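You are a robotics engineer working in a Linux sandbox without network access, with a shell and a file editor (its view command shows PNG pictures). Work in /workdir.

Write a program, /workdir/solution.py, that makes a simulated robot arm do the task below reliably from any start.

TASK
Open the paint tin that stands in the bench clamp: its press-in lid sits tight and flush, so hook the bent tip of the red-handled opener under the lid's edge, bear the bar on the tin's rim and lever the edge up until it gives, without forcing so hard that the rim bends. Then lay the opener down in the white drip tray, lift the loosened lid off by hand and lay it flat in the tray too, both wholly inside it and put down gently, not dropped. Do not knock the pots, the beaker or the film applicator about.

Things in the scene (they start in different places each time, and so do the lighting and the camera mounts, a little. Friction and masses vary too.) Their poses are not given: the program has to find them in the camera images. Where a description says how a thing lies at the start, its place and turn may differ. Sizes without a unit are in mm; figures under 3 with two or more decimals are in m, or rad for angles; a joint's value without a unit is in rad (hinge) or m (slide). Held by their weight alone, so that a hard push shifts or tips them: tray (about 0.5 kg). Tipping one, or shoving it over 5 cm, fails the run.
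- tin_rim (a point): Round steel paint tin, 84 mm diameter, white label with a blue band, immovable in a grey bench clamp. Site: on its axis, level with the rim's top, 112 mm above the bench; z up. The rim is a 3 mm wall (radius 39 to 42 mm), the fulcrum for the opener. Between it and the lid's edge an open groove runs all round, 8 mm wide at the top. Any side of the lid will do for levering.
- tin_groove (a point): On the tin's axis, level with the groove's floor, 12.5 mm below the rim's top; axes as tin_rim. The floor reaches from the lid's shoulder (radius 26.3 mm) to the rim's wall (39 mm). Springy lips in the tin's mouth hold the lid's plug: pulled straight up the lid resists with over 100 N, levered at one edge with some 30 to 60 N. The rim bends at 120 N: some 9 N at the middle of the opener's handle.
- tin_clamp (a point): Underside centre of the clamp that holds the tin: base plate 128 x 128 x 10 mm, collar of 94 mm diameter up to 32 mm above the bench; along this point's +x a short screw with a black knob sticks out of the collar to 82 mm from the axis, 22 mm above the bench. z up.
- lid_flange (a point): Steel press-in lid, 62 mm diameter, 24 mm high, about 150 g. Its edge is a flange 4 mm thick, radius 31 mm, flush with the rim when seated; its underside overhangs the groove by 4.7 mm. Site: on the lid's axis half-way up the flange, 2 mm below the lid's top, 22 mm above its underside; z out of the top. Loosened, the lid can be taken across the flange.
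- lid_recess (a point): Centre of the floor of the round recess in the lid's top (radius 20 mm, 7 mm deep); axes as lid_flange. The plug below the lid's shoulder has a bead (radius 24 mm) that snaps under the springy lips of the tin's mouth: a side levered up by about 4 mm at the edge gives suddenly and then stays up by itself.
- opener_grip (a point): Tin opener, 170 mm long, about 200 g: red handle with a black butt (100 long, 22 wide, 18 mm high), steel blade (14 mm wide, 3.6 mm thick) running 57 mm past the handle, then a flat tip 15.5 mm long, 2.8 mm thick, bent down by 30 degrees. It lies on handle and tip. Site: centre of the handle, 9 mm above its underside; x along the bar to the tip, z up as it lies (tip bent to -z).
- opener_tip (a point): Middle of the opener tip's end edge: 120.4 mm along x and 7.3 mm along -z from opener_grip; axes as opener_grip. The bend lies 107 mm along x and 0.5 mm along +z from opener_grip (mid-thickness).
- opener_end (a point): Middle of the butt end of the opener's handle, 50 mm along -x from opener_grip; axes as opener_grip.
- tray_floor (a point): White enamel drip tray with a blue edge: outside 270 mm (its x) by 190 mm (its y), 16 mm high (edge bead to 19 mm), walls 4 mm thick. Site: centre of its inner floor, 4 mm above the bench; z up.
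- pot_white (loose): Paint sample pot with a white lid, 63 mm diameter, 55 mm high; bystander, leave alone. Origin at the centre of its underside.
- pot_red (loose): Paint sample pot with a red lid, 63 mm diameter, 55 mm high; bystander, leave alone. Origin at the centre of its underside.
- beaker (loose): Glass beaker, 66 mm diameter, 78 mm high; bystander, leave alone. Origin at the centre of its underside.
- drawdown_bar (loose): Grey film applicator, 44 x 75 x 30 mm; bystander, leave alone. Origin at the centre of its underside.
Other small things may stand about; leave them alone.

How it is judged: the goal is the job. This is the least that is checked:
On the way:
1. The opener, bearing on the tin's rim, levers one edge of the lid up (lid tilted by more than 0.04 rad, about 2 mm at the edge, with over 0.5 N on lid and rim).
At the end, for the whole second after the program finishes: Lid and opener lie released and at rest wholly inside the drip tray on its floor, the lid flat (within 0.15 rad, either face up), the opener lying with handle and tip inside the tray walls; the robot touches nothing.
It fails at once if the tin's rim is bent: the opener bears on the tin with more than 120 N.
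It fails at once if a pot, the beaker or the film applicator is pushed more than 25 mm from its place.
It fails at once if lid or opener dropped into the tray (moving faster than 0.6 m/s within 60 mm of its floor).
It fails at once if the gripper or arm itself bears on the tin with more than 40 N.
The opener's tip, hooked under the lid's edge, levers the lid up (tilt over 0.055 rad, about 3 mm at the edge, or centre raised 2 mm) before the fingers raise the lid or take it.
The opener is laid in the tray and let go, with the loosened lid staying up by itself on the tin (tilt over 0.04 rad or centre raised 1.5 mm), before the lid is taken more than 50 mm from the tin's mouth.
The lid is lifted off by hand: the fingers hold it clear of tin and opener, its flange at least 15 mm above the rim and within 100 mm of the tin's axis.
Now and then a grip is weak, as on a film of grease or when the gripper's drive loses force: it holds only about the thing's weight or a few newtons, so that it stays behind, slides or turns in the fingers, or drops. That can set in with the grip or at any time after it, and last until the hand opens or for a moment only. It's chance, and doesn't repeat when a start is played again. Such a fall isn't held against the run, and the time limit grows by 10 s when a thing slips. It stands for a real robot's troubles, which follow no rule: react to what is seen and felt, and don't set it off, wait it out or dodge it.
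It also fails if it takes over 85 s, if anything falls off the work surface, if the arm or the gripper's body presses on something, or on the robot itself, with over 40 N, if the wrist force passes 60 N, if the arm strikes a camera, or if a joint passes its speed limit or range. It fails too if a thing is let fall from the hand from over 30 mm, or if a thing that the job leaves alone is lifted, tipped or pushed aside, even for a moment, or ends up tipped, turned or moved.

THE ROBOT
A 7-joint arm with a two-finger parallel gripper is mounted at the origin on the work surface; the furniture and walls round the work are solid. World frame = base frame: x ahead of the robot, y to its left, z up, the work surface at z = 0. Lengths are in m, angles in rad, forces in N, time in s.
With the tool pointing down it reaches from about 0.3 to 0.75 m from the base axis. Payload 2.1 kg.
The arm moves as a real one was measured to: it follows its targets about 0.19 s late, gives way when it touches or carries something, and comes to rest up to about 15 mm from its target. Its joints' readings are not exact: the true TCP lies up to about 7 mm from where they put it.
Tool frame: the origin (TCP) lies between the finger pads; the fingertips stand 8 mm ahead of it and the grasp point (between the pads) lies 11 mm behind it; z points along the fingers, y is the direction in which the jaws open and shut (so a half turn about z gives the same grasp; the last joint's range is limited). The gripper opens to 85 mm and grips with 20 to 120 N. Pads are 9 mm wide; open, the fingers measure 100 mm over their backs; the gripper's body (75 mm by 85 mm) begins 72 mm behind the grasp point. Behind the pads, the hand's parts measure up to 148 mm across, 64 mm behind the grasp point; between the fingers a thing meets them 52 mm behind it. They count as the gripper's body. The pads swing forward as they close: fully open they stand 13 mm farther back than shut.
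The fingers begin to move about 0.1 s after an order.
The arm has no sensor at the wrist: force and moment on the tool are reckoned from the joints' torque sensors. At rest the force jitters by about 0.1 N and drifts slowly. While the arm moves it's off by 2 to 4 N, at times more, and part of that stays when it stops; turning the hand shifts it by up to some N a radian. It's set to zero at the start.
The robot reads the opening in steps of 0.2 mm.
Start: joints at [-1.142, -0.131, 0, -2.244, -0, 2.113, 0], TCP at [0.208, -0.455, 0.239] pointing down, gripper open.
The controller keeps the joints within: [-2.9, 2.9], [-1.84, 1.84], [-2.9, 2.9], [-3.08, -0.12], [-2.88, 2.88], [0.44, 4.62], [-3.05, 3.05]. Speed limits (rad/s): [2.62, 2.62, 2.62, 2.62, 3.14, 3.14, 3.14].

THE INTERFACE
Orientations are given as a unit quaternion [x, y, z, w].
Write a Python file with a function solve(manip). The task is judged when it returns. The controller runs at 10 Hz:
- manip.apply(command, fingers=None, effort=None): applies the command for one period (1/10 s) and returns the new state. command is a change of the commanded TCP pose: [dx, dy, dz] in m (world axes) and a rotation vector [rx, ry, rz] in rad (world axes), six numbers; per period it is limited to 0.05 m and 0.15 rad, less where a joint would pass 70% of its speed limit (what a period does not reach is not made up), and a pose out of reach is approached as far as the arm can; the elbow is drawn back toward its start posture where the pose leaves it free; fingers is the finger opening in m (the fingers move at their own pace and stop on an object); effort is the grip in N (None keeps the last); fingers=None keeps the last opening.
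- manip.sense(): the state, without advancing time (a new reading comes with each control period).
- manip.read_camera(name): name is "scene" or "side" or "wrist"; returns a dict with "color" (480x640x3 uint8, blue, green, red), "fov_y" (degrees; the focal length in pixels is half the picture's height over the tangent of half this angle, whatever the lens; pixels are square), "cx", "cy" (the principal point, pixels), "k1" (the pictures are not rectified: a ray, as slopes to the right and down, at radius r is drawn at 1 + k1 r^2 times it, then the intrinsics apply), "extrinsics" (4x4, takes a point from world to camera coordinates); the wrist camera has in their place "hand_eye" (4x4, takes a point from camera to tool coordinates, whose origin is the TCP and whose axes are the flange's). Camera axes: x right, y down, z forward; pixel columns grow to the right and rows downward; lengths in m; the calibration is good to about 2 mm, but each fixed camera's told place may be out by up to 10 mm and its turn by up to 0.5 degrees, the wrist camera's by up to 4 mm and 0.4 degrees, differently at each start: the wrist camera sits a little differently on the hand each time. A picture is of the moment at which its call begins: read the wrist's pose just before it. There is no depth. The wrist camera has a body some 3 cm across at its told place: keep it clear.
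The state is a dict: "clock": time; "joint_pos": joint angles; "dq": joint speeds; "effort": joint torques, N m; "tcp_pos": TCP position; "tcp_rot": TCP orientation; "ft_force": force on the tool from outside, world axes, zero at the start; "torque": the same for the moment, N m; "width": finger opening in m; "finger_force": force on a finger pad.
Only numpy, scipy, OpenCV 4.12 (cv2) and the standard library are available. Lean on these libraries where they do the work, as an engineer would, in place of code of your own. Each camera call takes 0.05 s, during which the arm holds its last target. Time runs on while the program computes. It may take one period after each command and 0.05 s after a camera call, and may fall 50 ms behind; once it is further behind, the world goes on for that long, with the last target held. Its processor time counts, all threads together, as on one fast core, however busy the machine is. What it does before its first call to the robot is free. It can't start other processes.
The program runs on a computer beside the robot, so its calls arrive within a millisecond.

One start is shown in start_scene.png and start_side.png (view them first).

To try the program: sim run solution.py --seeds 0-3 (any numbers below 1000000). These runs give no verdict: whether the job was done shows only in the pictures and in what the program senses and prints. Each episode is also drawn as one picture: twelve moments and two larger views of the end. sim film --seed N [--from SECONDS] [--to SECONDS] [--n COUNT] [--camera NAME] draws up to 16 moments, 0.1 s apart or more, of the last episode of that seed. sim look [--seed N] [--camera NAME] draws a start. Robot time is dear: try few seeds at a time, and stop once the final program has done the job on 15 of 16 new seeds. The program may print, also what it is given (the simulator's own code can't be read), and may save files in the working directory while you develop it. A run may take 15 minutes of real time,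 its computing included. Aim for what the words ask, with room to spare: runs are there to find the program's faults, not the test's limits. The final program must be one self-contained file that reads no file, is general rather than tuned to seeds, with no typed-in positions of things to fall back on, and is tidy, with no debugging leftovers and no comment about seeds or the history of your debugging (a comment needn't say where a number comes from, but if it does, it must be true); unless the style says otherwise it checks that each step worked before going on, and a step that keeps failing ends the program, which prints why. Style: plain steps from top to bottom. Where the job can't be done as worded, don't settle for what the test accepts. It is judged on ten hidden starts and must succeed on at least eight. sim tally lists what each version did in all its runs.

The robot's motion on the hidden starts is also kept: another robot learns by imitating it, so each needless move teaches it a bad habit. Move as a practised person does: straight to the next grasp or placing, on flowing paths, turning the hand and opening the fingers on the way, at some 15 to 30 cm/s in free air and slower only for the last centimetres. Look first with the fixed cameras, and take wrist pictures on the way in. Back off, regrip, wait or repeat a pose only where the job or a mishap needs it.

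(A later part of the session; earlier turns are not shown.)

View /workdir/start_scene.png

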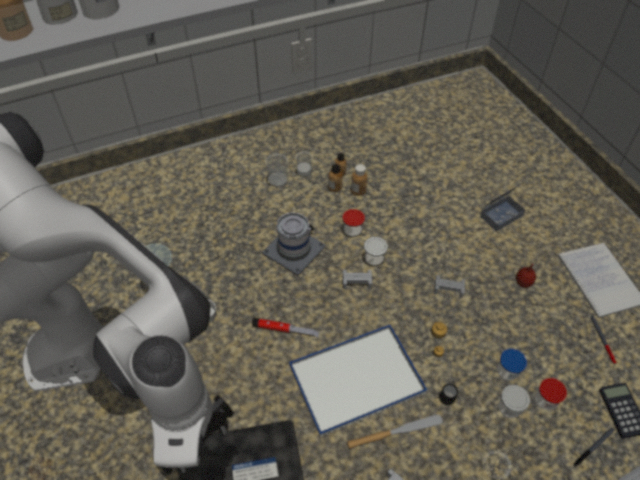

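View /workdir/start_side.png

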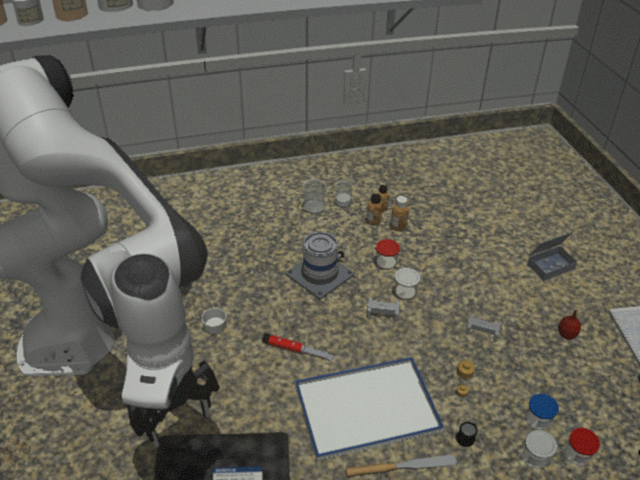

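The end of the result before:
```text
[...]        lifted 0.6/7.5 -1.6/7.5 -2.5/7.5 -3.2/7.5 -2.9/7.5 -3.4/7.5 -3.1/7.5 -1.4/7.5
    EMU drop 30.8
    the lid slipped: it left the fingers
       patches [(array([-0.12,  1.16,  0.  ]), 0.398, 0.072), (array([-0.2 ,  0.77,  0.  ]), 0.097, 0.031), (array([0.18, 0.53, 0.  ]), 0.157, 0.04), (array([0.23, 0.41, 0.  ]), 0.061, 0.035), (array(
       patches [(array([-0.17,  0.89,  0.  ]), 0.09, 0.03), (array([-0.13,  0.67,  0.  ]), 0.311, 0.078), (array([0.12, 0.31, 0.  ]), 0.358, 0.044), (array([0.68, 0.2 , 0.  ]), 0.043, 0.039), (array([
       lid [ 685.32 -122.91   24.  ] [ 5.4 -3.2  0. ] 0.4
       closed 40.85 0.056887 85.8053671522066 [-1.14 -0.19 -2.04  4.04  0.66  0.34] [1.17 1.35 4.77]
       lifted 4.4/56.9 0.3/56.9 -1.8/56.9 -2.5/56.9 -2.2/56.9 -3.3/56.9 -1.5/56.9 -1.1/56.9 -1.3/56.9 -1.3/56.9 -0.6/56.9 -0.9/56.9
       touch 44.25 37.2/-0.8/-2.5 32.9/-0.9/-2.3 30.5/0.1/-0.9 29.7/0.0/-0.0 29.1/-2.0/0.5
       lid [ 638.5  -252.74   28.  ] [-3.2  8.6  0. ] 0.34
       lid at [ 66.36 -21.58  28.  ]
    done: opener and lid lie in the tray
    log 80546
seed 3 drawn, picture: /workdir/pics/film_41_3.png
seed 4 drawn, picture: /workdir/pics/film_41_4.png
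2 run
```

```bash
cd /workdir && cp d/run_54769.pkl d/run_n.pkl; cp d/run_80546.pkl d/run_o.pkl; python3 - <<'E'
import pickle,cv2,numpy as np
_,p=pickle.load(open('d/run_n.pkl','rb'))
W=[x for x in p if x[0]=='wrist']
print([(i,round(x[1]['clock'],1)) for i,x in enumerate(W)])
def at(t): return min(W,key=lambda x:abs(x[1]['clock']-t))[2]['color']
z=lambda im,b:cv2.resize(im[b[2]:b[3],b[0]:b[1]],None,fx=3,fy=3,interpolation=cv2.INTER_CUBIC)
A=[z(at(t),(250,450,190,370)) for t in (44.3,49.3,54.5)]
B=[z(at(t),(210,410,0,180)) for t in (34.6,77.3,30.9)]
cv2.imwrite('m.png',np.vstack([np.hstack(A),np.hstack(B)]))
E
sim film --seed 3 --from 45.7 --to 47.2 --n 6 --camera wrist
```

View /workdir/m.png

```text
[(0, 1.8), (1, 2.4), (2, 3.0), (3, 4.0), (4, 4.5), (5, 4.8), (6, 5.2), (7, 6.5), (8, 7.1), (9, 11.2), (10, 13.0), (11, 13.9), (12, 14.6), (13, 15.6), (14, 16.0), (15, 16.4), (16, 16.7), (17, 17.9), (18, 25.0), (19, 25.9), (20, 26.6), (21, 27.6), (22, 28.1), (23, 28.4), (24, 28.8), (25, 30.1), (26, 30.7), (27, 34.5), (28, 35.3), (29, 36.0), (30, 37.7), (31, 38.5), (32, 41.3), (33, 43.6), (34, 44.4), (35, 48.1), (36, 49.0), (37, 49.8), (38, 53.5), (39, 54.1), (40, 54.9), (41, 58.6), (42, 61.2), (43, 61.9), (44, 62.9), (45, 63.4), (46, 67.8), (47, 68.8), (48, 69.4), (49, 70.5), (50, 70.9), (51, 71.2), (52, 71.6), (53, 72.8), (54, 73.5), (55, 77.2), (56, 78.1), (57, 78.8), (58, 80.5), (59, 81.3), (60, 84.1), (61, 86.5), (62, 87.2), (63, 94.0)]
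picture: /workdir/pics/part_3_3.png
```

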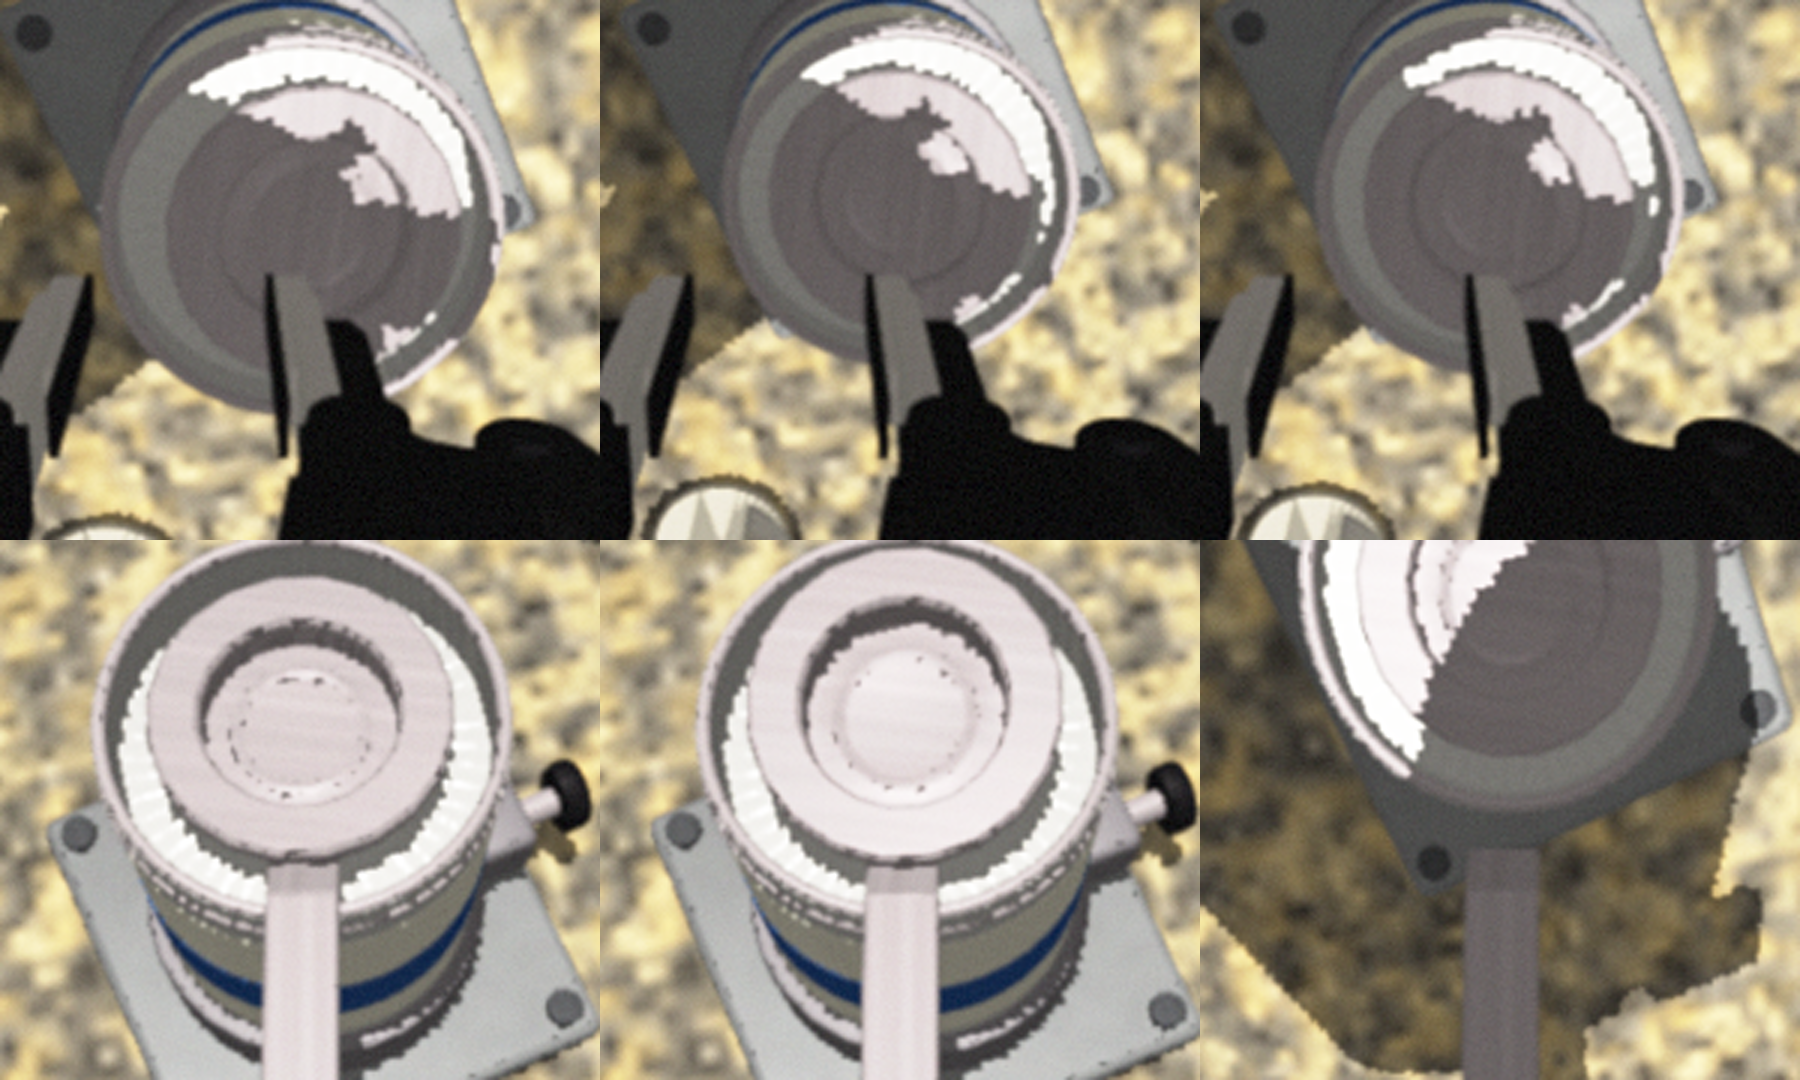

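```bash
cd /workdir && cat > q6.py <<'E'
exec(open('dev.py').read()); exec(open('off.py').read())
for k in ['43954','n','o','927','m','32153','55675']:
    log,pics=load(k); W=[p for p in pics if p[0]=='wrist']
    i=next(i for i,p in enumerate(W) if p[1]['width']<0.02)
    m=mount_error(wv(W[0][1],W[0][2])[1]); m=0 if m is None else m
    V=[wv(p[1],p[2],m)[1] for p in W[i:i+4]]
    pitch=np.arcsin(Rot.from_quat(W[i][1]['tcp_rot']).as_matrix()[2,0]); pitch=-LEAN if abs(pitch)>.3 else -SMALL_LEAN
    R=hand_rot(0,pitch).T; o=-R@GRIP
    h=Hold(o,R,find_rivets(V[0],V[0].project(o+RIVETS@R.T)))
    print(k)
    for vs in (V,V[1:],V[1:2],V[2:3],V[3:]): locate_held(vs,h)
E
OMP_NUM_THREADS=1 timeout 100 python3 q6.py
```

```text
   mount [-2.79  1.69 -0.54] 0.12389296770351166
43954
   held [-10.95  -0.05  -2.18] [-0.18 -1.01]
   held [-10.96  -0.05  -2.17] [-0.18 -0.94]
   held [-10.95  -0.05  -2.18] [-0.18 -1.01]
   held [-10.95  -0.05  -2.18] [-0.18 -1.01]
   held [-10.98  -0.05  -2.15] [-0.18 -0.8 ]
   mount [-0.44  0.37  0.33] 0.13585496024421673
n
   held [-9.61 -0.1  -0.91] [ 0.3  -0.72]
   held [-9.61 -0.1  -0.91] [ 0.3  -0.72]
   held [-9.61 -0.1  -0.91] [ 0.3  -0.72]
   held [-9.61 -0.1  -0.91] [ 0.3  -0.72]
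   held [-9.63 -0.1  -0.88] [ 0.31 -0.57]
   mount [ 0.24  0.93 -3.23] 0.04388000482225607
o
   held [-10.21   0.64  -1.64] [-0.62 -0.07]
   held [-10.21   0.64  -1.64] [-0.62 -0.07]
   held [-10.22   0.64  -1.62] [-0.62 -0.  ]
   held [-10.23   0.64  -1.6 ] [-0.62  0.07]
   held [-10.2    0.64  -1.66] [-0.63 -0.15]
   mount [-0.53  1.64  3.09] 0.628467170452609
927
   held [-11.36   0.02  -2.17] [-0.68 -0.64]
   held [-11.38   0.02  -2.14] [-0.68 -0.5 ]
   held [-11.38   0.02  -2.14] [-0.68 -0.5 ]
   held [-11.37   0.02  -2.16] [-0.68 -0.57]
   held [-11.38   0.02  -2.14] [-0.68 -0.5 ]
   mount [-2.42 -2.17  0.69] 0.16710340316558359
m
   held [-12.49  -0.04  -2.74] [-0.02 -1.15]
   held [-12.5   -0.04  -2.73] [-0.02 -1.08]
   held [-12.49  -0.04  -2.74] [-0.02 -1.15]
   held [-12.49  -0.04  -2.74] [-0.02 -1.15]
   held [-12.57  -0.05  -2.68] [ 0.01 -0.58]
   mount [-3.9   1.21 -1.  ] 0.5378833794558204
32153
   held [-9.53  0.02 -0.63] [ 0.69 -1.17]
   held [-9.53  0.02 -0.63] [ 0.69 -1.17]
   held [-9.53  0.02 -0.63] [ 0.69 -1.17]
   held [-9.53  0.02 -0.63] [ 0.69 -1.17]
   held [-9.56  0.02 -0.68] [ 0.69 -1.1 ]
   mount [ 2.52  1.77 -0.79] 0.3838553198661998
55675
   held [-10.08   0.42  -2.98] [ 0.16 -0.51]
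   held [-10.1    0.42  -2.94] [ 0.17 -0.36]
   held [-10.09   0.42  -2.96] [ 0.16 -0.43]
   held [-10.1    0.42  -2.94] [ 0.17 -0.36]
   held [-10.08   0.42  -2.98] [ 0.16 -0.51]
```

```bash
cd /workdir && cat > ed.py <<'E'
s=open('dev.py').read()
def rep(a,b):
    global s
    assert s.count(a)==1,(s.count(a),a)
    s=s.replace(a,b)
rep('''returns the hold and a picture of it."""''','''returns the hold."""''')
rep('''view.project(origin + RIVETS @ R.T))), view''','''view.project(origin + RIVETS @ R.T)))''')
rep('''def look_holding(arm, hold):
    views = arm.look()
    if has_shifted(views[1], hold, 0.9):''','''def look_holding(arm, hold, tolerance=1.1):
    views = arm.look()
    if has_shifted(views[1], hold, tolerance):''')
rep("def carry_to_tin(arm, hold, first_view, tin, heading):","def carry_to_tin(arm, hold, tin, heading):")
rep('''    views = [first_view]
    for pause in (0.4, 0.3, 0.3):
        arm.wait(pause)
        views.append(look_holding(arm, hold)[1])
    hold = locate_held(views, hold)
''','''    views = []
    for pause in (0.5, 0.3, 0.3):
        arm.wait(pause)
        views.append(look_holding(arm, hold, 3.0)[1])
    hold = locate_held(views, hold._replace(rivets=find_rivets(views[-1], hold.rivets)))
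''')
rep("def loosen_lid(arm, hold, first_view, tin):","def loosen_lid(arm, hold, tin):")
rep("carry_to_tin(arm, hold, first_view, tin, heading)","carry_to_tin(arm, hold, tin, heading)")
rep("hold, view = grip_opener(arm)","hold = grip_opener(arm)")
rep("loosen_lid(arm, hold, view, tin)","loosen_lid(arm, hold, tin)")
rep('''def pinch_lid(arm, tin, clearance):
    """Take the lid on the tin by its raised edge, coming down until the outer finger feels the rim."""
    heading = azimuth(tin) + LEVER_SIDE
    lid, to_edge = tin + 0.005 * UP, -PINCH_R * along(heading)''','''def pinch_lid(arm, tin, side, clearance):
    """Take the lid by its levered edge (side 1) or the opposite one (-1); the outer finger feels for the rim."""
    heading = azimuth(tin) + LEVER_SIDE
    lid, to_edge = tin + 0.005 * UP, -side * PINCH_R * along(heading)''')
rep("arm.steer_by(PINCHED_TOP)","arm.steer_by(PINCHED_TOP * [1, side, 1])")
a=s.index('def is_still_on_tin'); b=s.index('def find_fallen_lid')
s=s[:a]+'''def side_left_up(arm, tin):
    """After a slip: rise and look at the tin. Which side of the lid stands up, or 0 if it is not seen there."""
    arm.brake()
    arm.open(max(arm.state["width"], 0.030))
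    arm.move(0.7, at_height(arm.goal, max(arm.goal[2], RIM_Z + 0.06)))
    arm.run(0.3)
    near = np.hypot(*(arm.goal[:3] - tin)[:2]) < 0.14
    lid = locate_lid(arm.look()[0], tin + 0.005 * UP, 0.012) if near else None
    if lid is None:
        return 0
    return 1 if (lid - tin) @ along(azimuth(tin) + LEVER_SIDE) > 0.0005 else -1  # it leans away from that side


'''+s[b:]
a=s.index('def take_lid_to_tray'); b=s.index('def solve')
s=s[:a]+'''def take_lid_to_tray(arm, tin, tray, opener, first_views):
    """Lift the loosened lid off and lay it flat in the tray; False if neither edge stands up to be taken."""
    spot = lid_spot(tray, opener)
    lid, side, misses = None, 1, 0  # lid stays None while it is on the tin
    for attempt in range(TRIES + 2):
        gripped = False
        try:
            if lid is None:
                pinch_lid(arm, tin, side, 0.024 if attempt else 0.012)
            else:
                span_lid(arm, lid, tin)
            gripped = True
            lift_lid(arm)
            lid = lay_lid(arm, spot, side * LID_TILT if lid is None else 0.0)
        except Slipped as why:
            print("the lid slipped:", why)
            raised, lid = side_left_up(arm, tin), None
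            if raised:
                side, misses = (raised, 0) if gripped else (-side, misses + 1)
                if misses == 2:
                    return False
                continue
        if lid is None:
            lid = find_fallen_lid(arm, first_views, opener)
        elif in_tray(tray, lid, FLANGE_R + 0.005) and gap_to_opener(lid, opener) > FLANGE_R + 0.012:
            print('   lid at', (lid - tray.centre) @ bar_rot(tray.turn, 0) * 1000) #D
            return True
    raise Failed("the lid could not be brought to the tray")


'''+s[b:]
rep('''            raise Slipped("it is stuck fast")''','''            raise Slipped("it would not come off")''')
open('dev.py','w').write(s)
E
python3 ed.py; sed -i 's/fingers=e\[2\]-0.0001/fingers=e[2]-0.00022/' emu.py
cat > plans.py <<'E'
PLANS={54769:[('push_handle_down',1,1.7,'weak'),('lift_lid',1,0.25,'drop')],
927:[('push_handle_down',1,2.6,'drop'),('lift_lid',1,0.6,'drop')]}
E
cat dev.py rec.py emu.py plans.py > try.py && sim run try.py --seeds 3,6 | cut -c1-200
```

```text
seed 3: ran (42.9 s)
  peaks (forces smoothed over 0.04 s; joint_speed as a share of its limit): {'wrist_N': 13.33, 'joint_speed': 0.28}
  printed:
       survey [0.62 0.21 0.11] Tray(centre=array([ 0.63, -0.19,  0.  ]), turn=0.17984869460377206) Pose(origin=array([ 0.46, -0.03,  0.01]), heading=1.1633160352559602, pitch=0.0)
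       mount [-0.44  0.37  0.33] 0.13585496024421673
       opener 2.4 Pose(origin=array([ 0.46, -0.03,  0.01]), heading=1.1811507562460903, pitch=0.0) [-1.24 -0.66  0.44 -2.08  2.13  1.44]
       opener 3.05 Pose(origin=array([ 0.46, -0.03,  0.01]), heading=1.183352573889688, pitch=0.0) [-0.59 -2.05  0.8  -1.97 -4.34  3.91]
       closed 4.05 0.017115000000000002 100.97029315193481 [-1.44  0.66  0.45  0.9   0.67  1.54] [-0.54 -1.41  0.06]
       shift [-0.02 -0.02 -0.03 -0.06]
       shift [ 0.1  -0.03 -0.03 -0.06]
       shift [ 0.1  -0.11  0.   -0.11]
       held [-9.57 -0.11 -0.9 ] [ 0.22 -0.65]
       shift [-0.01 -0.16  0.06 -0.22]
       tin [619.12 220.26 111.91] [ 3.69  9.46 -0.09] [42, 40, 39] 112
       shift [-0.06 -0.19  0.08 -0.16]
       tin [620.31 220.62 113.14] [1.19 0.36 1.23] [39, 45, 19] 91
       touch 8.65 200.4/0.6/-4.1 198.9/-0.7/-3.9 196.3/-1.3/-3.6 193.0/-1.1/-4.6 189.7/-0.6/-5.0 186.7/-0.2/-4.3 184.6/-0.2/-4.5 183.1/-1.0/-3.3 182.7/-2.2/-2.4
       tip 8.65 [-33.73  -1.38 -10.13] heel [-38.68  -1.36   0.34]
    EMU weak 10.35
       shift [-0.03  0.12 -0.07 -0.15]
       shift [-1.04  0.99  0.59  1.21]
       shift [-1.14  1.26  0.65  1.47]
       stroke 70:[ 1.  -2.1  0.6] 64:[ 2.8 -0.3  0. ] 54:[ 3.2  0.5 -1.1] 41:[3.  0.2 0.1] 27:[ 2.2 -0.3  0.5] 15:[ 1.7  0.4 -1.5] 6:[ 2.8  0.2 -2.1]
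       lift 10.88 40 34 0.5536187268156741
    EMU over 14.25
    the opener slipped: it left the fingers
       laid [[ 55.27 330.56   1.7 ]
     [  7.3  167.05   9.  ]]
       opener 17.35 None [-0.56  0.69 -0.94  5.07  0.13  7.36]
       opener 18.55 None [ 0.39 -0.02 -1.71  5.52  0.35 -2.59]
       closed 20.3 0.013529000000000001 100.66620126570342 [-0.56  0.05 -0.52  1.22  0.72 -1.65] [-0.03 -2.2  -0.78]
       touch 23.5 22.0/-0.1/-4.6 16.5/0.9/-4.4 16.4/2.0/-3.9 15.9/-0.7/-3.7 15.7/-3.2/2.0
       laid [[ 40.71  49.49   1.7 ]
     [-92.99 -56.15   9.  ]]
       lid [619.91 222.82 118.14] [-0.4  2.2  0. ] 0.62
       lid [620.51 223.42 118.14] [0.6 0.6 0. ] 0.41
       touch 29.9 127.5/-0.7/-1.1 124.8/0.1/-1.0 122.1/0.4/-0.3 121.5/0.3/7.1 121.4/-2.1/7.4
       closed 30.3 0.007172 49.79420356105635 [-0.96  2.41 -0.17  1.53 -0.65  2.05] [-0.24 -1.82  1.29]
    EMU drop 30.6
       lifted 0.2/7.2 -3.2/7.2 -3.7/7.2 -3.1/7.2 -1.7/17.4 -1.1/17.6 -1.1/17.6 -2.2/17.6
    the lid slipped: it left the fingers
       lid [618.91 218.62 118.14] [-1.4 -2.   0. ] 0.61
       lid [621.51 219.02 118.14] [ 1.2 -1.6  0. ] 0.44
       lid [621.11 219.42 118.14] [-0.4  0.4  0. ] 0.41
       touch 35.95 140.9/-0.9/-2.5 139.0/-0.3/-1.7 136.7/-0.2/-2.1 134.1/-0.1/-0.9 131.3/-0.0/-0.6 128.3/0.0/-0.7 125.4/0.0/-0.9 122.5/-0.0/-0.5 121.7/-0.1/0.8 121.6/-2.0/3.4
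       closed 36.35 0.007498 49.75117378370585 [-1.61 -2.07 -0.03 -1.6   7.32 -0.91] [-2.31  1.28 -2.08]
       lifted -0.3/7.5 -3.2/7.3 -2.7/7.3 -3.8/7.3 -4.4/7.3 -3.5/7.3 -2.8/7.3 -2.9/7.3
       touch 40.35 39.9/-0.7/-2.4 32.5/-0.1/-3.1 29.6/0.9/-0.1 30.0/0.8/-1.2 29.6/-2.4/1.1
       lid [ 698.54 -210.74   28.  ] [-0.8 -3.2  0. ] 0.52
       lid at [ 68.64 -33.01  28.  ]
    done: opener and lid lie in the tray
    log 54769
seed 6: ran (71.95 s)
  peaks (forces smoothed over 0.04 s; joint_speed as a share of its limit): {'wrist_N': 38.04, 'joint_speed': 0.53}
  printed:
       survey [0.55 0.24 0.11] Tray(centre=array([ 0.56, -0.17,  0.  ]), turn=0.11234719828445794) Pose(origin=array([0.52, 0.06, 0.01]), heading=3.9748357709720326, pitch=0.0)
       mount [-0.53  1.64  3.09] 0.628467170452609
       opener 2.9 Pose(origin=array([0.52, 0.05, 0.01]), heading=4.004080287810823, pitch=0.0) [-1.38  2.99  0.    1.22  3.46 18.2 ]
       opener 3.55 Pose(origin=array([0.52, 0.04, 0.01]), heading=4.003108265785629, pitch=0.0) [ 0.67 -0.56 -0.92  4.55 -5.08  5.91]
       closed 4.55 0.017115000000000002 100.83202628229174 [-1.4   0.67  0.06  8.31  1.09 -4.41] [-5.65 -5.07  3.11]
       shift [ 0.05 -0.05  0.01 -0.06]
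       shift [ 0.04 -0.04 -0.01 -0.06]
       shift [ 0.03 -0.02 -0.03  0.04]
       held [-11.38   0.02  -2.03] [-0.73 -0.57]
       shift [-0.25  0.05 -0.18 -0.02]
       tin [547.39 234.1  111.5 ] [-0.44  6.9  -0.5 ] [57, 49, 46] 141
       shift [-0.24  0.05 -0.17 -0.02]
       tin [548.03 234.32 110.82] [ 0.65  0.22 -0.68] [54, 48, 46] 139
       touch 10.25 198.4/-1.1/-3.6 195.6/-1.3/-2.3 192.3/-0.7/-2.8 189.2/0.1/-3.0 186.3/0.6/-3.3 183.8/0.5/-3.4 181.3/0.1/-1.9 180.2/-0.4/1.0 180.0/-1.9/1.5
       tip 10.25 [-33.21  -1.09  -9.72] heel [-38.21  -0.93   0.73]
       shift [-0.3   0.2  -0.26  0.12]
    EMU drop 12.9
       shift [-0.52 14.51  1.8  -8.16]
    the opener slipped in the stroke
    the opener slipped: it left the fingers
       laid [[ 39.91 419.97   1.7 ]
     [  4.75 253.24   9.  ]]
       opener 16.75 Pose(origin=array([ 0.53,  0.11, -0.02]), heading=1.4742180886498937, pitch=0.0) [ 1.4  -0.29 -1.56 -1.02  0.29  0.64]
       opener 17.4 Pose(origin=array([ 0.53,  0.11, -0.01]), heading=1.4817455964485524, pitch=0.0) [ 0.6   0.15  1.17  3.15 -0.17 -1.78]
       closed 18.3 0.019723 98.9668188742553 [ -7.43   3.28 -15.44  -2.79  19.75   5.35] [-5.77 -5.81 22.2 ]
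       shift [0.09 0.55 0.05 0.15]
       shift [ 0.16 -0.39  0.1  -0.09]
       shift [ 0.2  -0.41  0.15 -0.1 ]
       held [-6.29  1.52 -6.91] [ 2.81 -3.79]
       shift [ 0.03 -0.38  0.03 -0.32]
       tin [548.63 236.17 112.76] [0.8  8.97 0.76] [31, 39, 36] 68
       shift [ 0.04 -0.42  0.07 -0.29]
       tin [549.01 236.03 114.12] [ 0.37 -0.14  1.37] [22, 37, 34] 60
       no touch 23.2 71:[-0.1 -1.2 -0.3] 71:[-0.  -1.3 -0.2] 71:[ 0.1 -1.5  0.3] 71:[ 0.  -2.2  0.7] 71:[ 0.3 -2.4  0.5] 70:[ 0.5 -2.3  0.5] 68:[ 0.7 -2.   0.5] 67:[ 0.8 -1.6  0.4] 66:[ 0.9 -1.1  0.3]
       tip 23.2 [-29.49  -0.66 -12.36] heel [-35.    -1.2   -2.19]
    the tip missed the groove
       shift [ 0.05 -0.43  0.03 -0.32]
       tin [549.21 235.82 115.1 ] [ 0.21 -0.21  0.98] [36, 39, 39] 73
       shift [ 0.05 -0.42  0.07 -0.32]
       tin [549.08 235.98 114.9 ] [-0.13  0.16 -0.2 ] [35, 38, 37] 74
       no touch 26.7 207.5/0.3/-1.8 205.7/0.0/-1.9 203.4/-0.3/-2.4 200.5/-0.4/-2.4 197.2/-0.2/-2.7 193.9/0.1/-3.1 190.9/0.4/-3.7 188.3/0.6/-3.3 186.2/0.5/-2.8 184.8/0.2/-3.1 184.1/-0.1/-2.8 184.0/-0.6
       tip 26.7 [-29.81   0.76 -11.99] heel [-35.37   0.2   -1.84]
    the tip missed the groove
       shift [ 0.05 -0.41  0.05 -0.29]
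       tin [549.16 235.81 115.24] [ 0.07 -0.16  0.34] [36, 41, 39] 75
       shift [ 0.05 -0.42  0.02 -0.3 ]
       tin [548.98 235.98 114.96] [-0.17  0.16 -0.28] [33, 37, 38] 72
       no touch 30.2 208.1/-0.2/-3.9 205.7/-0.5/-3.6 202.6/-0.2/-3.5 199.4/0.4/-3.2 196.4/0.9/-3.0 193.7/1.0/-3.9 191.1/0.7/-3.3 188.5/0.4/-2.3 186.1/0.3/-1.9 184.3/0.4/-1.6 183.4/0.4/-2.1 183.4/0.1/-
       tip 30.2 [-30.56   1.02 -12.4 ] heel [-36.14   0.44  -2.26]
    the tip missed the groove
    the opener slipped: the tip is not where it was measured
       touch 36.3 121.8/0.7/-1.9 116.0/0.6/-0.7 111.2/1.1/-1.7 105.3/0.6/-1.5 98.1/0.0/-0.8 89.7/-0.1/0.4 80.7/0.3/-0.5 71.6/0.7/-1.3 62.6/1.0/-2.3 54.3/1.0/-1.0 46.3/0.4/-2.1 38.4/-0.4/-0.8 30.4/-0.7
       laid [[ 57.33  61.65   1.7 ]
     [-80.08 -39.12   9.  ]]
       opener 39.1 Pose(origin=array([ 0.51, -0.2 ,  0.01]), heading=0.7445095871781541, pitch=0.0) [-1.2   0.47 -1.66 -3.89 -1.35  0.28]
       opener 39.75 Pose(origin=array([ 0.51, -0.19,  0.01]), heading=0.7442133088419961, pitch=0.0) [ 0.56 -0.9   1.02  1.11 -0.98 -0.62]
       closed 40.75 0.017278 99.80043184782517 [-0.71  2.22 -0.45 -1.07  1.74  4.06] [ 0.51 -3.49  1.37]
       shift [-0.02 -0.03 -0.09  0.  ]
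       shift [ 0.01 -0.03  0.01  0.02]
       shift [ 0.01 -0.1  -0.01 -0.02]
       held [-8.56  0.05 -2.14] [ 0.78 -0.5 ]
       shift [ 0.05 -0.16  0.16 -0.21]
       tin [545.35 223.06 138.63] [-2.48 -4.15 26.63] [21, 9, 28] 37
       shift [ 0.06 -0.15  0.13 -0.26]
       tin [548.91 236.23 114.35] [1.08 9.03 2.35] [48, 44, 32] 91
       touch 45.05 202.3/0.0/-2.7 199.3/0.9/-2.5 197.9/1.1/-1.7 196.4/0.1/-2.3 194.0/-1.2/-1.7 190.5/-1.7/-1.7
       tip 45.05 [-34.87  -0.85  -5.3 ] heel [-39.79  -0.98   5.19]
       shift [ 0.   -0.08  0.03 -0.14]
       shift [-0.02  0.03  0.04  0.02]
       shift [-0.06  0.08  0.05  0.06]
       stroke 70:[ 0.5 -2.2 -0.4] 64:[ 1.8 -0.5 -2. ] 54:[ 2.6  0.3 -2.3] 41:[ 2.8  1.4 -0.1] 27:[ 1.8 -2.3 -2.7] 16:[ 1.8  0.7 -3.4] 7:[ 2.2  0.5 -5. ]
       lift 19.27 40 34 0.9145820946833503
       shift [0.06 0.05 0.05 0.03]
       touch 53.4 16.4/1.4/-2.4 13.0/0.7/-1.8 10.8/0.6/-0.2 10.4/0.2/3.0 10.6/-2.1/5.7
       laid [[ 40.59  53.63   5.33]
     [-92.27 -53.07  12.63]]
       lid [548.51 238.63 119.35] [-0.4  2.4  0. ] 0.68
       lid [549.71 239.43 119.35] [1.2 0.8 0. ] 0.47
       touch 58.55 128.3/-0.4/0.4 125.7/0.6/1.2 123.2/0.7/1.0 121.2/0.4/10.0 121.2/-0.6/7.9 121.1/-3.5/10.2
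       closed 58.95 0.007172 50.20739377803693 [-1.78  3.47 -0.14  3.67  2.29  6.26] [-4.63 -1.47  0.39]
    EMU drop 59.65
       lifted 0.3/7.2 -2.6/7.2 -3.6/7.2 -2.6/7.2 -2.2/7.2 -2.3/7.2 -2.9/7.2 -1.0/7.2
    the lid slipped: it left the fingers
       lid [544.51 231.03 119.35] [-4.4 -5.2  0. ] 0.68
       lid [549.51 231.63 119.35] [ 0.6 -4.6  0. ] 0.58
       lid [551.11 231.03 119.35] [ 1.6 -0.6  0. ] 0.38
       touch 65.2 142.5/-0.7/0.3 140.7/-0.8/0.4 138.1/-0.7/0.2 135.3/-0.3/-0.0 132.4/0.0/0.6 129.6/0.1/0.2 126.7/-0.0/-0.3 123.8/-0.1/0.0 121.2/-0.2/10.7 121.3/-0.3/4.2 121.3/-2.9/5.7
       closed 65.6 0.007498 46.63958955430644 [-1.83  0.5  -5.8  -0.03  7.88  1.78] [-5.79 -2.35  3.9 ]
       lifted 5.5/7.5 3.8/7.5 2.1/7.5 -1.6/7.3 -2.7/7.3 -3.9/7.3 -2.3/7.3 -1.7/7.3
       touch 69.4 37.4/0.0/5.7 37.9/-1.4/4.3
       lid [ 626.33 -199.89   28.  ] [1.4 2.4 0. ] 0.72
       lid at [ 71.66 -27.77  28.  ]
    done: opener and lid lie in the tray
    log 927
seed 3 drawn, picture: /workdir/pics/film_43_3.png
seed 6 drawn, picture: /workdir/pics/film_43_6.png
2 run
```

```bash
cd /workdir && cp d/run_927.pkl d/run_p.pkl && cat > ed.py <<'E'
s=open('dev.py').read()
def rep(a,b):
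    global s
    assert s.count(a)==1,(s.count(a),a)
    s=s.replace(a,b)
a=s.index('def fit_rivets'); b=s.index('def locate_held')
s=s[:a]+'''def locate_lying(view, guess):
    """The pose of the lying opener. Its rivets' spacing gives its height or, if that cannot be, its slope."""
    def level(x):
        return Pose(at_height(x, x[3]), x[2], 0.0)

    def propped(x):  # one end on the bench, the other on something
        return Pose(at_height(x, HANDLE_Z + max(x[3] * BUTT[0], x[3] * TIP[0])), x[2], x[3])

    def rivets(pose):
        return view.project(on_opener(pose, RIVETS))
    seen = find_rivets(view, rivets(guess))
    if seen is None:
        return None
    for pose_of, start in ((level, HANDLE_Z), (propped, 0.0)):
        fit = least_squares(lambda x: (rivets(pose_of(x)) - seen).ravel(),
                            np.r_[guess.origin[:2], guess.heading, start], method="lm")
        pose = pose_of(fit.x)
        if 0.002 < pose.origin[2] < 0.028 and np.linalg.norm(pose.origin - guess.origin) < 0.045:
            return pose
    return None


'''+s[b:]
a=s.index('def push_handle_down'); b=s.index('def withdraw')
s=s[:a]+'''def lever(arm, hold, fulcrum):
    """Turn the opener about the rim until its tip is level.

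    The heel is steered a little beyond the fulcrum, so that the arm's give keeps the tip under the lid.
    """
    arm.steer_by(in_hand(hold, HEEL))
    arm.move(0.7, fulcrum)
    arm.move(0.8 + (ENTRY_PITCH - END_PITCH) / rad(22), fulcrum + 0.003 * along(arm.goal[3]) - 0.001 * UP,
             pitch=END_PITCH - lean_of(hold))
    forces = []
    while arm.left() > 0.15:
        arm.tick()
        trace.append('%.0f:%s' % (np.degrees(np.arcsin(-(arm.tcp[1] @ hold.R @ TIP_DIR)[2])), np.round((arm.place - fulcrum) @ bar_rot(arm.goal[3], 0) * 1000, 1))) #D
        forces = forces[-8:] + [np.array(arm.state["ft_force"])]  # recent ones only: they drift as the hand turns
        if np.linalg.norm(forces[-1] - np.mean(forces[:3], axis=0)) > 9:
            raise Failed("the lid does not give to a force that the rim can bear")
    print('   stroke', *trace[4::5]); trace.clear() #D


'''+s[b:]
rep("hold = lever(arm, hold, fulcrum)","lever(arm, hold, fulcrum)")
rep("0.025 if seen is None else 0.012))","0.025 if seen is None else 0.012),\n                 pitch=ENTRY_PITCH - lean_of(hold))")
rep("ENTRY_R, FULCRUM_R = 0.0358","ENTRY_R, FULCRUM_R = 0.0353")
rep("arm.lower(0.026, aside","arm.lower(0.028, aside")
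rep("-0.016 < tip[2] - tin[2] < -0.005","-0.017 < tip[2] - tin[2] < -0.006")
rep("def grip_opener(arm):","def grip_opener(arm, opener):")
rep("R = hand_rot(0, arm.goal[4]).T","R = hand_rot(0, arm.goal[4]).T @ bar_rot(0, opener.pitch)")
rep("grip_opener(arm)","grip_opener(arm, seen)")
rep('''            self.tick()
            lightest = min(''','''            height = self.place[2]
            self.tick()
            stalled = height - self.place[2] < 0.05 * speed and self.error[2] < -give
            lightest = min(''')
rep('''> lightest + force and self.error[2] < -give:''','''> lightest + force and stalled:''')
rep('''    if np.hypot(*(arm.goal[:3] - source.origin)[:2]) < 0.04 and arm.goal[2] < RIM_Z:
                spot = source''','''    if np.hypot(*(arm.goal[:3] - source.origin)[:2]) < 0.04 and arm.goal[2] < RIM_Z:
                spot = source''')
open('dev.py','w').write(s)
E
python3 ed.py; cat > q7.py <<'E'
exec(open('dev.py').read()); exec(open('off.py').read())
for k,ts in (('p',(15.8,16.7,17.35)),('n',(13.0,13.9,14.6)),('o',(19.25,19.9)),('43954',(3.15,3.8))):
    log,pics=load(k); W=[p for p in pics if p[0]=='wrist']; m=mount_error(wv(W[0][1],W[0][2])[1])
    for t in ts:
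        p=min(W,key=lambda p:abs(p[1]['clock']-t)); v=wv(p[1],p[2],m)[0]; g=find_opener(v)
        if g is None: print(k,t,None); continue
        r=locate_lying(v,g); print(k,t,g.origin*1000,r and (r.origin*1000,np.degrees([r.heading,r.pitch])))
E
OMP_NUM_THREADS=1 timeout 100 python3 q7.py; python3 -m pyflakes dev.py 2>&1 | head
```

```text
   mount [-0.53  1.64  3.09] 0.628467170452609
p 15.8 [533.1  121.62   9.  ] (array([530.91, 107.42,  23.19]), array([83.88,  0.  ]))
p 16.7 [531.75 112.48   9.  ] None
p 17.35 [530.35 114.92   9.  ] (array([529.31, 104.9 ,   9.  ]), array([84.88, -0.  ]))
   mount [-0.44  0.37  0.33] 0.13585496024421673
n 13.0 [598.78  91.8    9.  ] None
n 13.9 [597.6   94.88   9.  ] (array([596.83,  86.21,   9.  ]), array([83.06, -0.  ]))
n 14.6 [596.67  98.32   9.  ] (array([596.22,  87.53,   9.  ]), array([83.55, -0.  ]))
   mount [ 0.24  0.93 -3.23] 0.04388000482225607
o 19.25 [ 655.85 -142.78    9.  ] (array([ 656.98, -144.79,   16.32]), array([108.81,   0.  ]))
o 19.9 [ 655.46 -142.52    9.  ] (array([ 656.84, -144.24,   19.19]), array([108.74,   0.  ]))
   mount [-2.79  1.69 -0.54] 0.12389296770351166
43954 3.15 [488.06  12.27   9.  ] (array([487.62,  14.83,  11.79]), array([279.63,   0.  ]))
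43954 3.8 [488.74  11.77   9.  ] (array([488.41,  15.03,  12.43]), array([279.58,   0.  ]))
```

```bash
cd /workdir && sed -i 's/(propped, 0.0))/(propped, -0.1))/' dev.py && OMP_NUM_THREADS=1 timeout 100 python3 q7.py | head -8; python3 show.py p 10 11 12 13; sim film --seed 6 --from 16 --to 16.1 --n 1 --camera side
```

View /workdir/m.png

```text
   mount [-0.53  1.64  3.09] 0.628467170452609
p 15.8 [533.1  121.62   9.  ] (array([530.91, 107.42,  23.19]), array([83.88,  0.  ]))
p 16.7 [531.75 112.48   9.  ] None
p 17.35 [530.35 114.92   9.  ] None
   mount [-0.44  0.37  0.33] 0.13585496024421673
n 13.0 [598.78  91.8    9.  ] None
n 13.9 [597.6   94.88   9.  ] None
n 14.6 [596.67  98.32   9.  ] (array([596.21,  87.55,   9.  ]), array([83.54,  0.  ]))
picture: /workdir/pics/part_4_6.png
```

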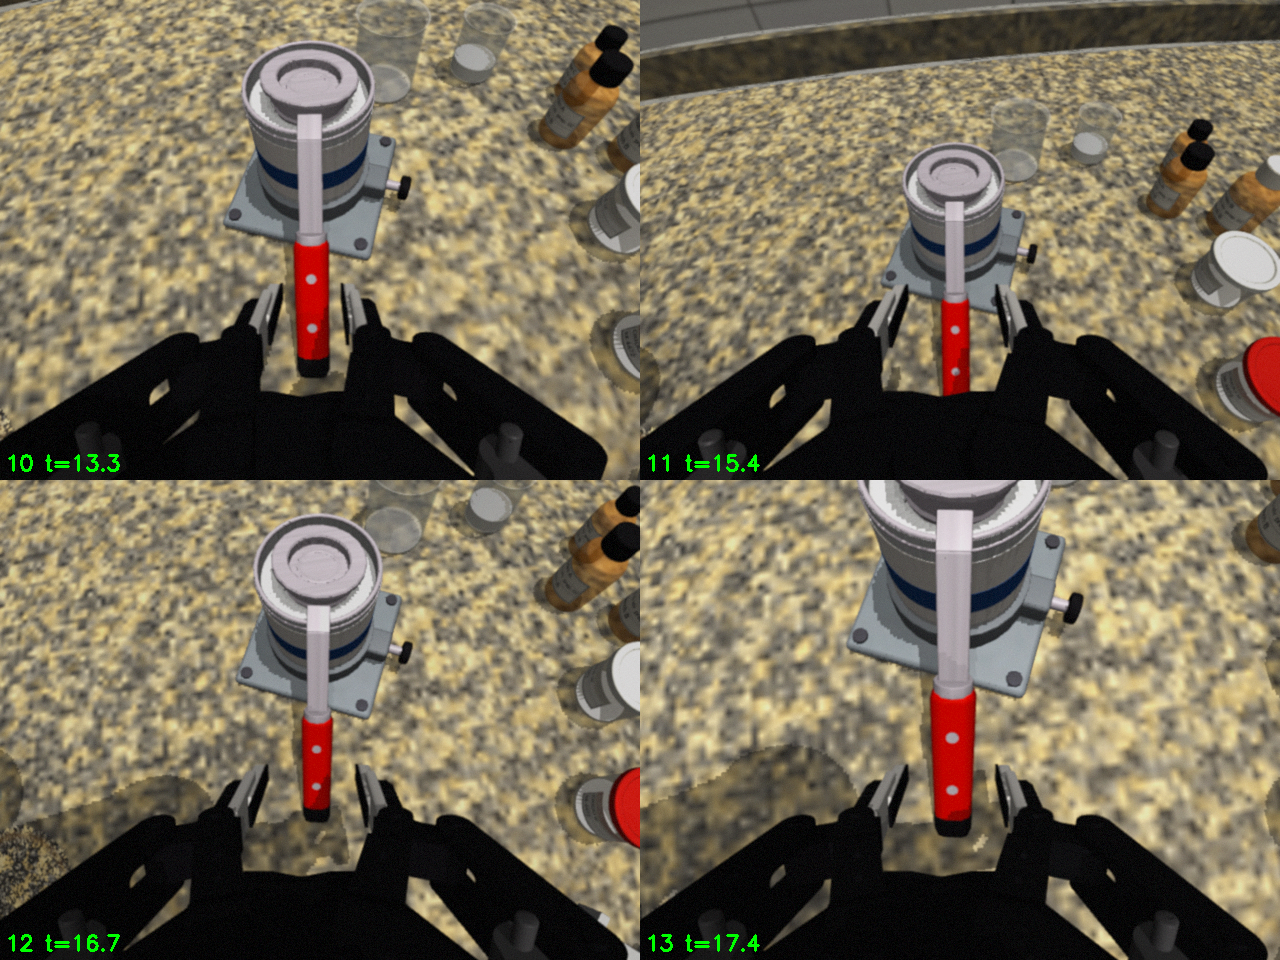

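```bash
cd /workdir && cat > ed.py <<'E'
s=open('dev.py').read()
def rep(a,b):
    global s
    assert s.count(a)==1,(s.count(a),a)
    s=s.replace(a,b)
rep('''    def propped(x):  # one end on the bench, the other on something
        return Pose(at_height(x, HANDLE_Z + max(x[3] * BUTT[0], x[3] * TIP[0])), x[2], x[3])''','''    def leaning(x):  # its butt on the bench, as when it has slipped from the hand at the tin
        return Pose(at_height(x, HANDLE_Z + BUTT[0] * np.sin(x[3])), x[2], x[3])''')
rep("for pose_of, start in ((level, HANDLE_Z), (propped, -0.1)):","for pose_of, start, highest in ((level, HANDLE_Z, 0.022), (leaning, -0.8, 0.05)):")
rep("if 0.002 < pose.origin[2] < 0.028 and np.linalg.norm(pose.origin - guess.origin) < 0.045:","if 0.002 < pose.origin[2] < highest and np.hypot(*(pose.origin - guess.origin)[:2]) < 0.045:")
rep('''            if loosened:
                arm.move(0.9, at_height(arm.goal, 0.15))''','''            if loosened or seen.pitch < rad(-8):  # it has only to be laid flat in the tray
                arm.move(0.9, at_height(arm.goal[:3] - 0.02 * along(seen.heading), 0.15))''')
open('dev.py','w').write(s)
E
python3 ed.py;  OMP_NUM_THREADS=1 timeout 100 python3 q7.py
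cat > plans.py <<'E'
PLANS={927:[('push_handle_down',1,2.0,'drop')]}
E
sed -i "s/'push_handle_down'/'lever'/" emu.py plans.py
cat dev.py rec.py emu.py plans.py > try.py && sim run try.py --seeds 6,7 | grep -v shift | cut -c1-200
```

```text
   mount [-0.53  1.64  3.09] 0.628467170452609
p 15.8 [533.1  121.62   9.  ] (array([531.39, 109.09,  44.12]), array([ 83.19, -44.62]))
p 16.7 [531.75 112.48   9.  ] (array([531.57, 109.87,  43.14]), array([ 83.56, -43.05]))
p 17.35 [530.35 114.92   9.  ] (array([531.04, 111.53,  43.69]), array([ 83.28, -43.93]))
   mount [-0.44  0.37  0.33] 0.13585496024421673
n 13.0 [598.78  91.8    9.  ] (array([599.21,  90.48,  42.41]), array([ 81.93, -41.92]))
n 13.9 [597.6   94.88   9.  ] (array([598.28,  90.92,  42.64]), array([ 81.91, -42.28]))
n 14.6 [596.67  98.32   9.  ] (array([597.97,  92.29,  42.96]), array([ 81.87, -42.78]))
   mount [ 0.24  0.93 -3.23] 0.04388000482225607
o 19.25 [ 655.85 -142.78    9.  ] (array([ 656.98, -144.79,   16.32]), array([108.81,   0.  ]))
o 19.9 [ 655.46 -142.52    9.  ] (array([ 656.84, -144.24,   19.19]), array([108.74,   0.  ]))
   mount [-2.79  1.69 -0.54] 0.12389296770351166
43954 3.15 [488.06  12.27   9.  ] (array([487.62,  14.83,  11.79]), array([279.63,   0.  ]))
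43954 3.8 [488.74  11.77   9.  ] (array([488.41,  15.03,  12.43]), array([279.58,   0.  ]))
seed 6: ran (50.75 s)
  peaks (forces smoothed over 0.04 s; joint_speed as a share of its limit): {'wrist_N': 14.7, 'joint_speed': 0.53}
  printed:
       survey [0.55 0.24 0.11] Tray(centre=array([ 0.56, -0.17,  0.  ]), turn=0.11234719828445794) Pose(origin=array([0.52, 0.06, 0.01]), heading=3.9748357709720326, pitch=0.0)
       mount [-0.53  1.64  3.09] 0.628467170452609
       opener 2.9 Pose(origin=array([0.52, 0.05, 0.01]), heading=4.004080287810823, pitch=0.0) [-1.38  2.99  0.    1.22  3.46 18.2 ]
       opener 3.55 Pose(origin=array([0.52, 0.04, 0.01]), heading=4.003108265785628, pitch=0.0) [ 0.67 -0.56 -0.92  4.55 -5.08  5.91]
       closed 4.55 0.017115000000000002 100.83202628229174 [-1.4   0.67  0.06  8.31  1.09 -4.41] [-5.65 -5.07  3.11]
       held [-11.38   0.02  -2.04] [-0.73 -0.57]
       tin [547.38 234.06 111.49] [-0.45  6.86 -0.51] [58, 50, 46] 142
       tin [548.05 234.35 111.04] [ 0.67  0.29 -0.46] [55, 47, 46] 139
       touch 10.25 198.6/-0.8/-3.6 196.2/-1.2/-2.3 193.2/-0.9/-2.8 190.0/-0.2/-3.1 187.0/0.3/-3.3 184.4/0.5/-3.4 182.0/0.1/-1.6 180.8/-0.4/1.2 180.6/-2.1/2.0
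       tip 10.25 [-33.69  -1.12 -10.1 ] heel [-38.58  -0.96   0.4 ]
    EMU drop 12.25
    the opener slipped: it left the fingers
       laid [[ 38.19 415.84   1.7 ]
     [ -7.98 251.81   9.  ]]
       opener 15.85 Pose(origin=array([0.52, 0.11, 0.04]), heading=1.3988785468904081, pitch=-0.7534299193870795) [ 1.04 -0.64  0.4  -1.55 -4.04 -0.48]
       opener 16.5 Pose(origin=array([0.52, 0.11, 0.04]), heading=1.3965182679339396, pitch=-0.7625867359090228) [ 1.66  0.73  3.08  5.48 -3.1  -1.71]
       closed 17.5 0.016463000000000002 100.06224727956578 [-0.67  0.31 -0.34  1.41  1.53 -2.92] [ 1.28 -1.54  1.28]
       touch 20.9 72:[-0.5 -1.3 -0.4] 72:[-0.4 -1.4 -0.2] 72:[-0.1 -1.5  0.5] 72:[-0.1 -2.1  0.9] 71:[ 0.1 -2.2  0.7] 70:[ 0.3 -2.2  0.7] 69:[ 0.6 -1.9  0.7] 68:[ 0.7 -1.5  0.6] 66:[ 0.8 -1.1  0.4] 65
       laid [[ 39.51  52.04   7.49]
     [-95.5  -51.93  14.79]]
       opener 23.8 Pose(origin=array([ 0.5 , -0.21,  0.01]), heading=0.7663371011267356, pitch=0.0) [ 0.03 -1.12 -3.32 -0.89  4.58 -1.13]
       opener 24.45 Pose(origin=array([ 0.5 , -0.21,  0.01]), heading=0.7693071875772373, pitch=0.0) [-0.41 -1.26  1.1   3.55 -0.98 -1.34]
       closed 25.45 0.017278 100.15192003327684 [-1.07  2.42 -0.56 -2.26  3.03  5.7 ] [ 0.3  -3.62  4.88]
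       held [-8.38  0.03 -2.4 ] [ 0.9  -0.57]
       tin [543.94 222.59 124.63] [-3.89 -4.61 12.63] [23, 9, 29] 22
       tin [548.96 236.19 114.11] [1.13 8.99 2.11] [50, 44, 33] 98
       touch 30.15 202.4/0.4/-3.5 199.6/1.0/-3.2 198.3/1.1/-2.5 197.0/0.1/-3.0 194.8/-1.3/-3.7 191.3/-1.9/-2.3 187.4/-1.4/-1.6 184.0/-0.5/0.1 183.3/0.1/2.3 183.3/-1.8/2.4
       tip 30.15 [-33.73  -2.65 -13.01] heel [-38.59  -2.8   -2.5 ]
       stroke 71:[-0.  -3.6  0.7] 65:[ 1.9 -1.6  0.1] 54:[ 2.7 -0.6 -1. ] 42:[3.7 0.7 0.6] 29:[ 2.4 -2.  -1.8] 17:[ 2.9  0.3 -0.6] 8:[ 3.8 -0.5  0.2] 3:[ 3.3 -0.6  0.2]
       lift 17.77 40 34 1.1030426163728384
       touch 38.45 16.1/1.4/-0.6 13.3/0.5/-1.0 11.1/0.4/-1.4 10.1/-0.1/1.1 10.2/-1.9/6.0
       laid [[ 40.09  53.94   5.61]
     [-92.57 -53.01  12.91]]
       lid [548.36 238.79 119.11] [-0.6  2.6  0. ] 0.69
       lid [548.96 239.39 119.11] [0.6 0.6 0. ] 0.49
       touch 43.6 128.0/-0.4/1.4 125.5/0.6/1.5 123.1/0.7/1.7 121.3/0.2/8.2 121.2/-0.9/9.4 121.1/-3.7/11.1
       closed 44.0 0.007335 50.10253475511689 [-1.3   3.21 -0.24  3.62  1.13  5.5 ] [-2.77 -2.2   2.56]
       lifted 1.7/7.3 -0.5/7.3 -2.9/7.3 -3.1/7.3 -2.5/7.3 -1.0/7.3 0.1/7.3 -1.2/7.3
       touch 48.2 37.5/-0.0/-0.2 32.8/-0.3/-0.6 30.1/0.3/0.4 27.8/0.5/0.5 26.4/0.0/2.6 26.4/-1.6/5.1
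       lid [ 627.13 -202.49   28.  ] [ 2.2 -0.2  0. ] 0.6
       lid at [ 72.16 -30.45  28.  ]
    done: opener and lid lie in the tray
    log 927
seed 7: ran (43.2 s)
  peaks (forces smoothed over 0.04 s; joint_speed as a share of its limit): {'wrist_N': 10.14, 'joint_speed': 0.33}
  printed:
       survey [0.6  0.29 0.11] Tray(centre=array([ 0.57, -0.25,  0.  ]), turn=0.025383793013819655) Pose(origin=array([0.52, 0.01, 0.01]), heading=0.890214857580787, pitch=0.0)
       mount [-0.47 -0.19  1.86] 0.5225581065054143
       opener 2.6 Pose(origin=array([ 0.52, -0.  ,  0.01]), heading=0.9105843644814363, pitch=0.0) [ 0.37  4.   -1.79  0.53  3.06  4.3 ]
       opener 3.25 Pose(origin=array([ 0.52, -0.  ,  0.01]), heading=0.9112892775810758, pitch=0.0) [-1.42 -2.21 -0.51 -6.3  -1.87  1.3 ]
       closed 4.25 0.017115000000000002 100.496164270522 [-2.11  1.63 -0.63  1.17  5.23  5.13] [-1.76 -4.07  3.2 ]
       held [-9.59  0.26 -1.95] [ 1.1  -0.55]
       tin [615.85 286.45 118.69] [8.4  7.1  6.69] [14, 23, 13] 41
       tin [615.82 285.86 116.81] [8.37 6.52 4.81] [18, 25, 14] 46
       touch 9.75 204.2/-0.7/-2.1 200.7/0.6/-3.3 199.2/1.5/-2.8 198.0/0.7/-2.8 196.1/-0.7/-2.5 193.1/-1.7/-2.6 189.5/-1.7/-2.9 185.8/-1.0/-1.6 184.3/-0.1/1.1 184.3/-1.3/1.7 184.0/-3.5/2.5
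       tip 9.75 [-33.63  -1.51 -13.96] heel [-38.49  -1.66  -3.44]
       stroke 71:[ 1.4 -1.7  0.4] 65:[ 1.8 -0.4 -0.3] 54:[ 1.8 -0.  -1.7] 42:[ 2.1  0.5 -1.9] 29:[ 2.   1.1 -1.2] 17:[ 2.6  1.7 -1.5] 8:[ 3.2 -0.9 -1.9] 3:[ 2.8  0.4 -1.7]
       lift -1.23 39 34 0.25679452845609774
    the lid did not stay up
       tin [617.06 287.08 120.06] [1.24 1.22 3.25] [27, 31, 16] 45
       tin [616.78 287.29 120.32] [-0.28  0.21  0.26] [23, 29, 16] 43
       tin [616.71 286.87 119.07] [-0.35 -0.21 -0.98] [24, 29, 13] 40
       tin [616.87 286.63 118.12] [-0.19 -0.45 -1.93] [28, 32, 17] 45
       touch 21.2 209.4/-4.9/-1.0 203.5/-2.9/-2.7 200.2/0.0/-2.7 198.7/1.1/-1.6 197.6/-0.1/-0.9 195.3/-1.8/-0.9 191.6/-2.5/-0.9 187.7/-1.8/-1.2 184.7/-0.7/0.9 184.4/-0.4/1.3 184.6/-2.2/1.8
       tip 21.2 [-34.41  -0.65 -14.82] heel [-39.25  -0.84  -4.29]
       stroke 71:[ 1.7 -1.1  0.4] 65:[ 1.1  0.2 -0.4] 54:[ 1.   0.6 -1.6] 42:[ 2.8  1.3 -1.5] 29:[ 3.3  2.  -1.3] 17:[ 3.9  2.3 -1.2] 8:[ 4.1 -0.6 -1.3] 3:[ 3.5  1.  -1.1]
       lift 4.99 40 34 0.2562039444994335
       touch 29.9 20.1/-1.7/-1.7 12.5/-0.7/-1.8 10.6/1.0/-0.8 10.6/0.2/3.9 10.8/-2.5/4.1
       laid [[ 41.65  52.59   5.59]
     [-89.23 -56.54  12.89]]
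       lid [615.07 289.23 123.12] [-1.8  2.6  0. ] 0.62
       lid [615.87 290.43 123.12] [0.8 1.2 0. ] 0.42
       touch 35.55 132.9/-1.1/-0.6 129.9/-0.3/-0.6 126.9/0.3/-0.1 124.2/0.5/-0.1 121.8/0.1/3.4 121.6/-0.3/6.4 121.6/-2.4/6.7
       closed 35.95 0.007661 49.23239203860703 [-1.42  2.41 -0.16  0.11 -0.41  1.45] [-1.34 -0.38  1.04]
       lifted 0.2/7.7 -1.9/7.7 -2.3/7.7 -2.6/7.7 -1.5/7.7 -2.2/7.7 -2.2/7.7 -1.6/7.7
       touch 40.65 36.9/-0.9/-1.2 32.6/-0.7/-0.8 30.0/0.6/-0.8 27.9/0.6/-1.0 26.7/-0.1/0.1 26.6/-1.9/3.2
       lid [ 650.62 -284.85   28.  ] [ 1.6 -1.4  0. ] 0.55
       lid at [ 71.56 -31.44  28.  ]
    done: opener and lid lie in the tray
    log 64857
seed 6 drawn, picture: /workdir/pics/film_45_6.png
seed 7 drawn, picture: /workdir/pics/film_45_7.png
2 run
```

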